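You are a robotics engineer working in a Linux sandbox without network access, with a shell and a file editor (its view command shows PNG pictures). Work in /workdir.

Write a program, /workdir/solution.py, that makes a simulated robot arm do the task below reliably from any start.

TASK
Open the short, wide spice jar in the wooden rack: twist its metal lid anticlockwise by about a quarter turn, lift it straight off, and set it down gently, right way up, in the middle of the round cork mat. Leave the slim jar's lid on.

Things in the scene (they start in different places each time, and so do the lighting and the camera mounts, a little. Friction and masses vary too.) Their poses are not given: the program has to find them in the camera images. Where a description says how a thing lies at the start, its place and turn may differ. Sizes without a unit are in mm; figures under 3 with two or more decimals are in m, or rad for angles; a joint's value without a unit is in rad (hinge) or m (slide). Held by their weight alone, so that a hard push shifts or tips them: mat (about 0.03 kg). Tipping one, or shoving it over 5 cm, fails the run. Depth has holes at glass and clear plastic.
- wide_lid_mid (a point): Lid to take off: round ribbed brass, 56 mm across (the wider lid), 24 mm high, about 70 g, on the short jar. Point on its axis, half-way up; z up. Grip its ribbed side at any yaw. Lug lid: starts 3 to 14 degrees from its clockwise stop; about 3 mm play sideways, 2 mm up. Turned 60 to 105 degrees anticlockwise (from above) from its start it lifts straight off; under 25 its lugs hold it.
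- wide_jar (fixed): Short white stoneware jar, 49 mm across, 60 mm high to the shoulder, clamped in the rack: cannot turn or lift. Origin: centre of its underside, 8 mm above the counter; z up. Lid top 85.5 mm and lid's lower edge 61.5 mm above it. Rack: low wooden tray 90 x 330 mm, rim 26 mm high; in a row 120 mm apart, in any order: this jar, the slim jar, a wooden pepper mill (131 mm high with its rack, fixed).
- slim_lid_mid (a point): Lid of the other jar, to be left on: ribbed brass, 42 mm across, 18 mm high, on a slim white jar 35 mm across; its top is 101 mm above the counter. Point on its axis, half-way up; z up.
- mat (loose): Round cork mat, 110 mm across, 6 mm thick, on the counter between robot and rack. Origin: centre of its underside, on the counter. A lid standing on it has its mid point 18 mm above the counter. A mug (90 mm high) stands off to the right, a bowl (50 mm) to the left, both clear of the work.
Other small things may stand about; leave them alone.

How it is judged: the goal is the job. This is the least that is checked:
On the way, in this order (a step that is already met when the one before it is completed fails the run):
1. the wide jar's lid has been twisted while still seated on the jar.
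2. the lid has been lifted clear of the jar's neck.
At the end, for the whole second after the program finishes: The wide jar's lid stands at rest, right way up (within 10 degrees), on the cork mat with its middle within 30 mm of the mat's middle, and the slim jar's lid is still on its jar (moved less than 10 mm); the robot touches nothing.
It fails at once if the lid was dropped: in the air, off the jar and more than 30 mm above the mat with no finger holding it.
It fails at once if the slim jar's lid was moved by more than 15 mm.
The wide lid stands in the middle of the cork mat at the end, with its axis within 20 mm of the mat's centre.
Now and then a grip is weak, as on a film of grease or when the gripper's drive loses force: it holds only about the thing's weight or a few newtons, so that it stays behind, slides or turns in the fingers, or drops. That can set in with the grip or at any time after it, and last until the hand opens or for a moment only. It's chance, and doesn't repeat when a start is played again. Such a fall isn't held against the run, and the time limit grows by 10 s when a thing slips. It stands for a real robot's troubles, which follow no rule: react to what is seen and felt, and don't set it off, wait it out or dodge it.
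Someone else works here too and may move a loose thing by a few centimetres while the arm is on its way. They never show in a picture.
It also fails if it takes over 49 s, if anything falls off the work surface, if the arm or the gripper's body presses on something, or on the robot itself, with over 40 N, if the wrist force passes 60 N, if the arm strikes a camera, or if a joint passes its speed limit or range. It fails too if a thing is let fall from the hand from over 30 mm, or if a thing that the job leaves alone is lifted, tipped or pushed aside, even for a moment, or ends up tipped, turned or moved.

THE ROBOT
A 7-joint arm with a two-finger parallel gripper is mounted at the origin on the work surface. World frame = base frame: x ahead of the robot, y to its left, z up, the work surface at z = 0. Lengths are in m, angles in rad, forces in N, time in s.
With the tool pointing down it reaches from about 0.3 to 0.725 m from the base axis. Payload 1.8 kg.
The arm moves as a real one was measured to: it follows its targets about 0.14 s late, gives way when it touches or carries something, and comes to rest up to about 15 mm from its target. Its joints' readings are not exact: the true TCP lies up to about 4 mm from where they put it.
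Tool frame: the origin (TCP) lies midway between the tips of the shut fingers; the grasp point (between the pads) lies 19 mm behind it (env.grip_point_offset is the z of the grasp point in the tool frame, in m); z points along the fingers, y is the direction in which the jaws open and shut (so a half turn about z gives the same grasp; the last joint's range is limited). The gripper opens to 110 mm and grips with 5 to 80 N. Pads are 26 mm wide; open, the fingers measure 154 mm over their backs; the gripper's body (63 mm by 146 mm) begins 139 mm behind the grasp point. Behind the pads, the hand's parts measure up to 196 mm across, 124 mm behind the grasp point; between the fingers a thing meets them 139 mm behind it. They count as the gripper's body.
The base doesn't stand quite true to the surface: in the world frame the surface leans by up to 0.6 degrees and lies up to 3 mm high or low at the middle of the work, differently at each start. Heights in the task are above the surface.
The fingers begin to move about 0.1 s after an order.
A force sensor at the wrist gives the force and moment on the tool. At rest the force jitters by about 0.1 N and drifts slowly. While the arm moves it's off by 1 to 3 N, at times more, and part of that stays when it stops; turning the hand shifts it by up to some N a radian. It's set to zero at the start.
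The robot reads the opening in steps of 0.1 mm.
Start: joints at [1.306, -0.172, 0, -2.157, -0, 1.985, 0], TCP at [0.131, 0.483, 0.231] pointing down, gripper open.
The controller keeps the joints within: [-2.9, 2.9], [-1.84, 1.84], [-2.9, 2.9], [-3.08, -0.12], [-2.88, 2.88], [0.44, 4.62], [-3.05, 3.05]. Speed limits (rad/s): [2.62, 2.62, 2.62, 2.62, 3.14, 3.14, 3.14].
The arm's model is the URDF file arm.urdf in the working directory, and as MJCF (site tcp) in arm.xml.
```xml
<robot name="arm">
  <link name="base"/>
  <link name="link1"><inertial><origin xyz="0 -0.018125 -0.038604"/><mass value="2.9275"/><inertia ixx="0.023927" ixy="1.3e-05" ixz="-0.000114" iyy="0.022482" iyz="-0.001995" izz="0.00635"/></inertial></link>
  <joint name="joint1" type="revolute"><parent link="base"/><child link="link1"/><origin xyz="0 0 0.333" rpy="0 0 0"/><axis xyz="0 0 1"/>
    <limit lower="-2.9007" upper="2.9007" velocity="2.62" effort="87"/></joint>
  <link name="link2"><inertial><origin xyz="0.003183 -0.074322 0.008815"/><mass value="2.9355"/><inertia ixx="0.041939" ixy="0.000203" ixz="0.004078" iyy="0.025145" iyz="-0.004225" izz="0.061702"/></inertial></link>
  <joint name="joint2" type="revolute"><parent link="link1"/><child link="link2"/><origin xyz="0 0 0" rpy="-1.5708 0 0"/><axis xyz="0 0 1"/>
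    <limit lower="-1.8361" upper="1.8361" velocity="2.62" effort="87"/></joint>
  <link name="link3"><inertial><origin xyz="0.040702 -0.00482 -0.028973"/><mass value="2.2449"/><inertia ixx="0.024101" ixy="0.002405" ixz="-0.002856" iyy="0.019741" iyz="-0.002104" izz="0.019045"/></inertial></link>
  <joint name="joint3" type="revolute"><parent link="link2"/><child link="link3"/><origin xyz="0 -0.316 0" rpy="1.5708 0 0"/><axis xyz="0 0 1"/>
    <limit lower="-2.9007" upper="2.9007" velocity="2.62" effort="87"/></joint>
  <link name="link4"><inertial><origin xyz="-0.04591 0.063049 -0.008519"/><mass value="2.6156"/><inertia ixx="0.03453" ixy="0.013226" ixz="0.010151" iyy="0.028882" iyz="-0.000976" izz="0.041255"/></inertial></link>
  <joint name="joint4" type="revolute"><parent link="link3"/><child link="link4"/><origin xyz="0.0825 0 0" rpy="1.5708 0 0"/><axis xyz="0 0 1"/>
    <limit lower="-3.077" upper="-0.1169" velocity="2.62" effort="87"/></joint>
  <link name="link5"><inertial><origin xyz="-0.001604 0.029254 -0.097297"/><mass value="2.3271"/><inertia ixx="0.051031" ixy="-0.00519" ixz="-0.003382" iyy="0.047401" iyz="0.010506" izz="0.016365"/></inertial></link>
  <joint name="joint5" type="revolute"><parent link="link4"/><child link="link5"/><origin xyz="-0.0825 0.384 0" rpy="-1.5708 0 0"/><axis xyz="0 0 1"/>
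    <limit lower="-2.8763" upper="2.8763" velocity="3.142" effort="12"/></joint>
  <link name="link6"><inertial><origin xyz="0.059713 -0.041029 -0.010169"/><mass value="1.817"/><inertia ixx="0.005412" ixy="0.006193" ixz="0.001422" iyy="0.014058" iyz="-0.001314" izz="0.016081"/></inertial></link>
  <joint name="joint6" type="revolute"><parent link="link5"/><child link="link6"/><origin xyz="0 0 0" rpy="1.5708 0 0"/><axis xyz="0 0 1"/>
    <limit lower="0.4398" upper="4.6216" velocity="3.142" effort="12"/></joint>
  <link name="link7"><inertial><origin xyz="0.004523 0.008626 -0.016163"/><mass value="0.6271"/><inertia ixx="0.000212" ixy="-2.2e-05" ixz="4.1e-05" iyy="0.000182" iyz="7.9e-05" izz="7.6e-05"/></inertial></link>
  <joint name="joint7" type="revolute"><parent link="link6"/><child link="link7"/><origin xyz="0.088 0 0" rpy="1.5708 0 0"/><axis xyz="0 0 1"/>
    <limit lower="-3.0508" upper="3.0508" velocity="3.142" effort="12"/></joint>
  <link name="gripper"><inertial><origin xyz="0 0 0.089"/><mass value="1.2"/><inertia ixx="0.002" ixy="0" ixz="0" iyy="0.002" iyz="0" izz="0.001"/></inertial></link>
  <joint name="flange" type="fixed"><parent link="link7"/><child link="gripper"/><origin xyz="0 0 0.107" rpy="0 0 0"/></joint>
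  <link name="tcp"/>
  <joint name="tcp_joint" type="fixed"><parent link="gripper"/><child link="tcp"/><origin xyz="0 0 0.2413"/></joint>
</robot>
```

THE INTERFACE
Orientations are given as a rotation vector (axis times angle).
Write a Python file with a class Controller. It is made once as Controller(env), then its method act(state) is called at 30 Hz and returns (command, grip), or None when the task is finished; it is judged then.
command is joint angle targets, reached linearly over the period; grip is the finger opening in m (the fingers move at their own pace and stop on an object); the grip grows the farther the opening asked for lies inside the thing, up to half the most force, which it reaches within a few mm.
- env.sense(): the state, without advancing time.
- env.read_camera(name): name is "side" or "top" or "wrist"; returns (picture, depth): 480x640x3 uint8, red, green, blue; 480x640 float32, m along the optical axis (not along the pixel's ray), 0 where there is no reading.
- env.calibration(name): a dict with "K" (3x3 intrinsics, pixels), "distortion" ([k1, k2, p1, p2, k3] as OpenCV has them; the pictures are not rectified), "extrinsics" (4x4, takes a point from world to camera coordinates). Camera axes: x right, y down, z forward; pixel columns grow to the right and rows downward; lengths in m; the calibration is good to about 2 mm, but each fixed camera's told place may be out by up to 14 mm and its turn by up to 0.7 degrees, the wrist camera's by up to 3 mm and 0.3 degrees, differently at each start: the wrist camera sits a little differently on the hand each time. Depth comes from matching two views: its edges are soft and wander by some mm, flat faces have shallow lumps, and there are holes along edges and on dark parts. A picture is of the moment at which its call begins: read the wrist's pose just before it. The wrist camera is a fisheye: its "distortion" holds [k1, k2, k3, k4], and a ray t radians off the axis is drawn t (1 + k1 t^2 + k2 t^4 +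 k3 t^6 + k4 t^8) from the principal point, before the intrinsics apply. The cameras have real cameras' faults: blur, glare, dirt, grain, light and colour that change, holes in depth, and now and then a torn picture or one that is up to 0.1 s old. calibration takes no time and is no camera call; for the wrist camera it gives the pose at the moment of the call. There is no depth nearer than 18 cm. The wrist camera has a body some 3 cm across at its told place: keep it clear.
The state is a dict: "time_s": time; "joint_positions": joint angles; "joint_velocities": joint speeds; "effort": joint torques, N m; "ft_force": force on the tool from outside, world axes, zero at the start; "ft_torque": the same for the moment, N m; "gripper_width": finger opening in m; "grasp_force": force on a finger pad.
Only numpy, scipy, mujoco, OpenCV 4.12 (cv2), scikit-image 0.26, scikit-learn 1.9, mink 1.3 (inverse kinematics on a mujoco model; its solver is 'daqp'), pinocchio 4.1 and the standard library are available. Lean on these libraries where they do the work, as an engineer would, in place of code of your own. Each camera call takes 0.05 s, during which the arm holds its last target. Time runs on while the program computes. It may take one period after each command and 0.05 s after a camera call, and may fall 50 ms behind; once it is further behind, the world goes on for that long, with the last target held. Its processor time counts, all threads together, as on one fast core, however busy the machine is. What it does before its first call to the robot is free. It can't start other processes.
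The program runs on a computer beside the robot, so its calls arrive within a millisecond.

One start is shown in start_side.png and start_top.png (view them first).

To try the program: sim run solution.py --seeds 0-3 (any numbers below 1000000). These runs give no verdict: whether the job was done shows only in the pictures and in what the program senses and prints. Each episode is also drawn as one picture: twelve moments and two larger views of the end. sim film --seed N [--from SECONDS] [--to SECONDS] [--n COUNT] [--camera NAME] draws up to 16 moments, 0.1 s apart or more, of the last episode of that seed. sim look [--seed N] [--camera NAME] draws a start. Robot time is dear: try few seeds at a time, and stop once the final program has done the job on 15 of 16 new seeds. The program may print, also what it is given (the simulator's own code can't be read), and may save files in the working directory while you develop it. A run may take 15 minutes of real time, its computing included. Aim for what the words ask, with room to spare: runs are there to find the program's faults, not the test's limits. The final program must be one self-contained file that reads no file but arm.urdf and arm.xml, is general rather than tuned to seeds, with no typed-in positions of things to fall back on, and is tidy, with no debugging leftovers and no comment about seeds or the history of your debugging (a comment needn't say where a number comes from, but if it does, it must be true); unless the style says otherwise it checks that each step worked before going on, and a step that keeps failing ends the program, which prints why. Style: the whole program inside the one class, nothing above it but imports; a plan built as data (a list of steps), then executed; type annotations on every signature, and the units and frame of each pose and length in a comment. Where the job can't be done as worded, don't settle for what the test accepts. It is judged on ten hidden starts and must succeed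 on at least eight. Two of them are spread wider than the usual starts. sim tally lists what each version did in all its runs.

```bash
cd /workdir; ls -la; cat arm.xml; sim --help; nproc
```

View /workdir/start_side.png

View /workdir/start_top.png

```text
total 740
drwxr-xr-x  3 agent agent   4096 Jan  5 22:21 .
drwxr-xr-x 23 root  root    4096 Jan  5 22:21 ..
-rw-r--r--  1 agent agent   3548 Jan  1  1970 arm.urdf
-rw-r--r--  1 agent agent   2515 Jan  1  1970 arm.xml
drwxr-xr-x  2 agent agent   4096 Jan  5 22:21 pics
-rw-r--r--  1 agent agent 415659 Jan  1  1970 start_side.png
-rw-r--r--  1 agent agent 319450 Jan  1  1970 start_top.png
<mujoco model="arm">
  <compiler angle="radian" eulerseq="XYZ"/>
  <worldbody>
    <body name="link1" pos="0 0 0.333" euler="0 0 0">
      <joint name="joint1" axis="0 0 1" range="-2.9007 2.9007" armature="0.22"/>
      <inertial pos="0 -0.018125 -0.038604" mass="2.9275" fullinertia="0.023927 0.022482 0.00635 1.3e-05 -0.000114 -0.001995"/>
      <body name="link2" pos="0 0 0" euler="-1.5708 0 0">
        <joint name="joint2" axis="0 0 1" range="-1.8361 1.8361" armature="0.194"/>
        <inertial pos="0.003183 -0.074322 0.008815" mass="2.9355" fullinertia="0.041939 0.025145 0.061702 0.000203 0.004078 -0.004225"/>
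        <body name="link3" pos="0 -0.316 0" euler="1.5708 0 0">
          <joint name="joint3" axis="0 0 1" range="-2.9007 2.9007" armature="0.172"/>
          <inertial pos="0.040702 -0.00482 -0.028973" mass="2.2449" fullinertia="0.024101 0.019741 0.019045 0.002405 -0.002856 -0.002104"/>
          <body name="link4" pos="0.0825 0 0" euler="1.5708 0 0">
            <joint name="joint4" axis="0 0 1" range="-3.077 -0.1169" armature="0.162"/>
            <inertial pos="-0.04591 0.063049 -0.008519" mass="2.6156" fullinertia="0.03453 0.028882 0.041255 0.013226 0.010151 -0.000976"/>
            <body name="link5" pos="-0.0825 0.384 0" euler="-1.5708 0 0">
              <joint name="joint5" axis="0 0 1" range="-2.8763 2.8763" armature="0.018"/>
              <inertial pos="-0.001604 0.029254 -0.097297" mass="2.3271" fullinertia="0.051031 0.047401 0.016365 -0.00519 -0.003382 0.010506"/>
              <body name="link6" pos="0 0 0" euler="1.5708 0 0">
                <joint name="joint6" axis="0 0 1" range="0.4398 4.6216" armature="0.047"/>
                <inertial pos="0.059713 -0.041029 -0.010169" mass="1.817" fullinertia="0.005412 0.014058 0.016081 0.006193 0.001422 -0.001314"/>
                <body name="link7" pos="0.088 0 0" euler="1.5708 0 0">
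                  <joint name="joint7" axis="0 0 1" range="-3.0508 3.0508" armature="0.038"/>
                  <inertial pos="0.004523 0.008626 -0.016163" mass="0.6271" fullinertia="0.000212 0.000182 7.6e-05 -2.2e-05 4.1e-05 7.9e-05"/>
                  <body name="gripper" pos="0 0 0.107" euler="0 0 0">
                    <inertial pos="0 0 0.089" mass="1.2" diaginertia="0.002 0.002 0.001"/>
                    <site name="tcp" pos="0 0 0.2413"/>
                  </body>
                </body>
              </body>
            </body>
          </body>
        </body>
      </body>
    </body>
  </worldbody>
</mujoco>usage: sim [-h] {run,look,film,tally} ...

positional arguments:
  {run,look,film,tally}

options:
  -h, --help            show this help message and exit
4
```

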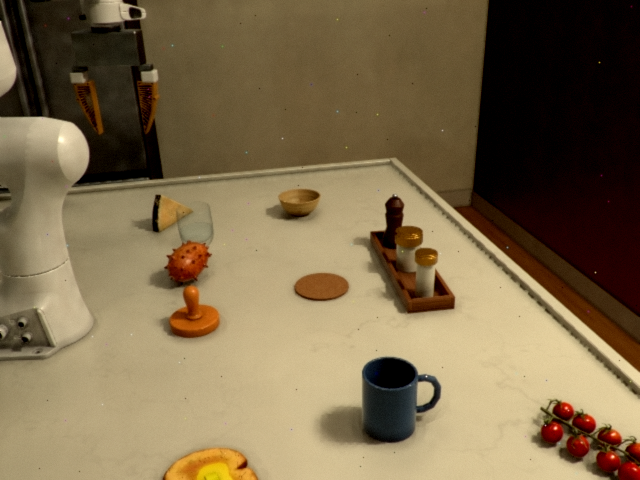

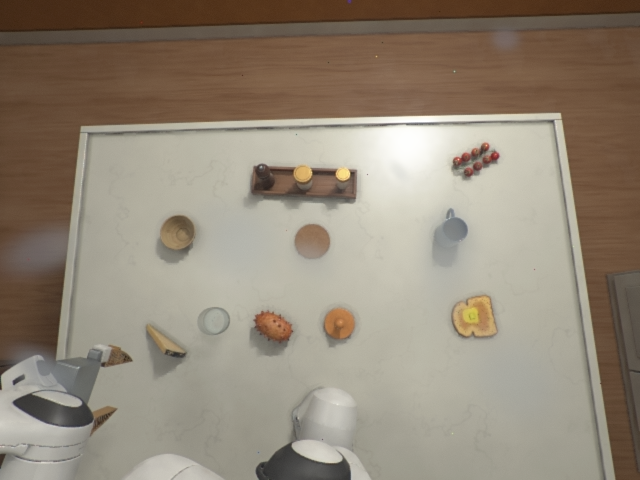

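```bash
cd /workdir; for c in run look film tally; do sim $c --help; done; for s in 1 2 3 4 5 6; do sim look --seed $s --camera top; done; sim look --seed 1 --camera wrist; ls pics; python -c "import matplotlib; print('mpl')"
```

```text
usage: sim run [-h] [--seeds SEEDS] [--film] program

positional arguments:
  program

options:
  -h, --help     show this help message and exit
  --seeds SEEDS
  --film
usage: sim look [-h] [--seed SEED] [--camera CAMERA]

options:
  -h, --help       show this help message and exit
  --seed SEED
  --camera CAMERA
usage: sim film [-h] [--seed SEED] [--from START] [--to STOP] [--n N]
                [--camera CAMERA]

options:
  -h, --help       show this help message and exit
  --seed SEED
  --from START
  --to STOP
  --n N
  --camera CAMERA
usage: sim tally [-h] [program]

positional arguments:
  program

options:
  -h, --help  show this help message and exit
picture: /workdir/pics/look_1.png
picture: /workdir/pics/look_2.png
picture: /workdir/pics/look_3.png
picture: /workdir/pics/look_4.png
picture: /workdir/pics/look_5.png
picture: /workdir/pics/look_6.png
picture: /workdir/pics/look_7.png
look_1.png
look_2.png
look_3.png
look_4.png
look_5.png
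look_6.png
look_7.png
Traceback (most recent call last):
  File "<string>", line 1, in <module>
    import matplotlib; print('mpl')
    ^^^^^^^^^^^^^^^^^
ModuleNotFoundError: No module named 'matplotlib'
```

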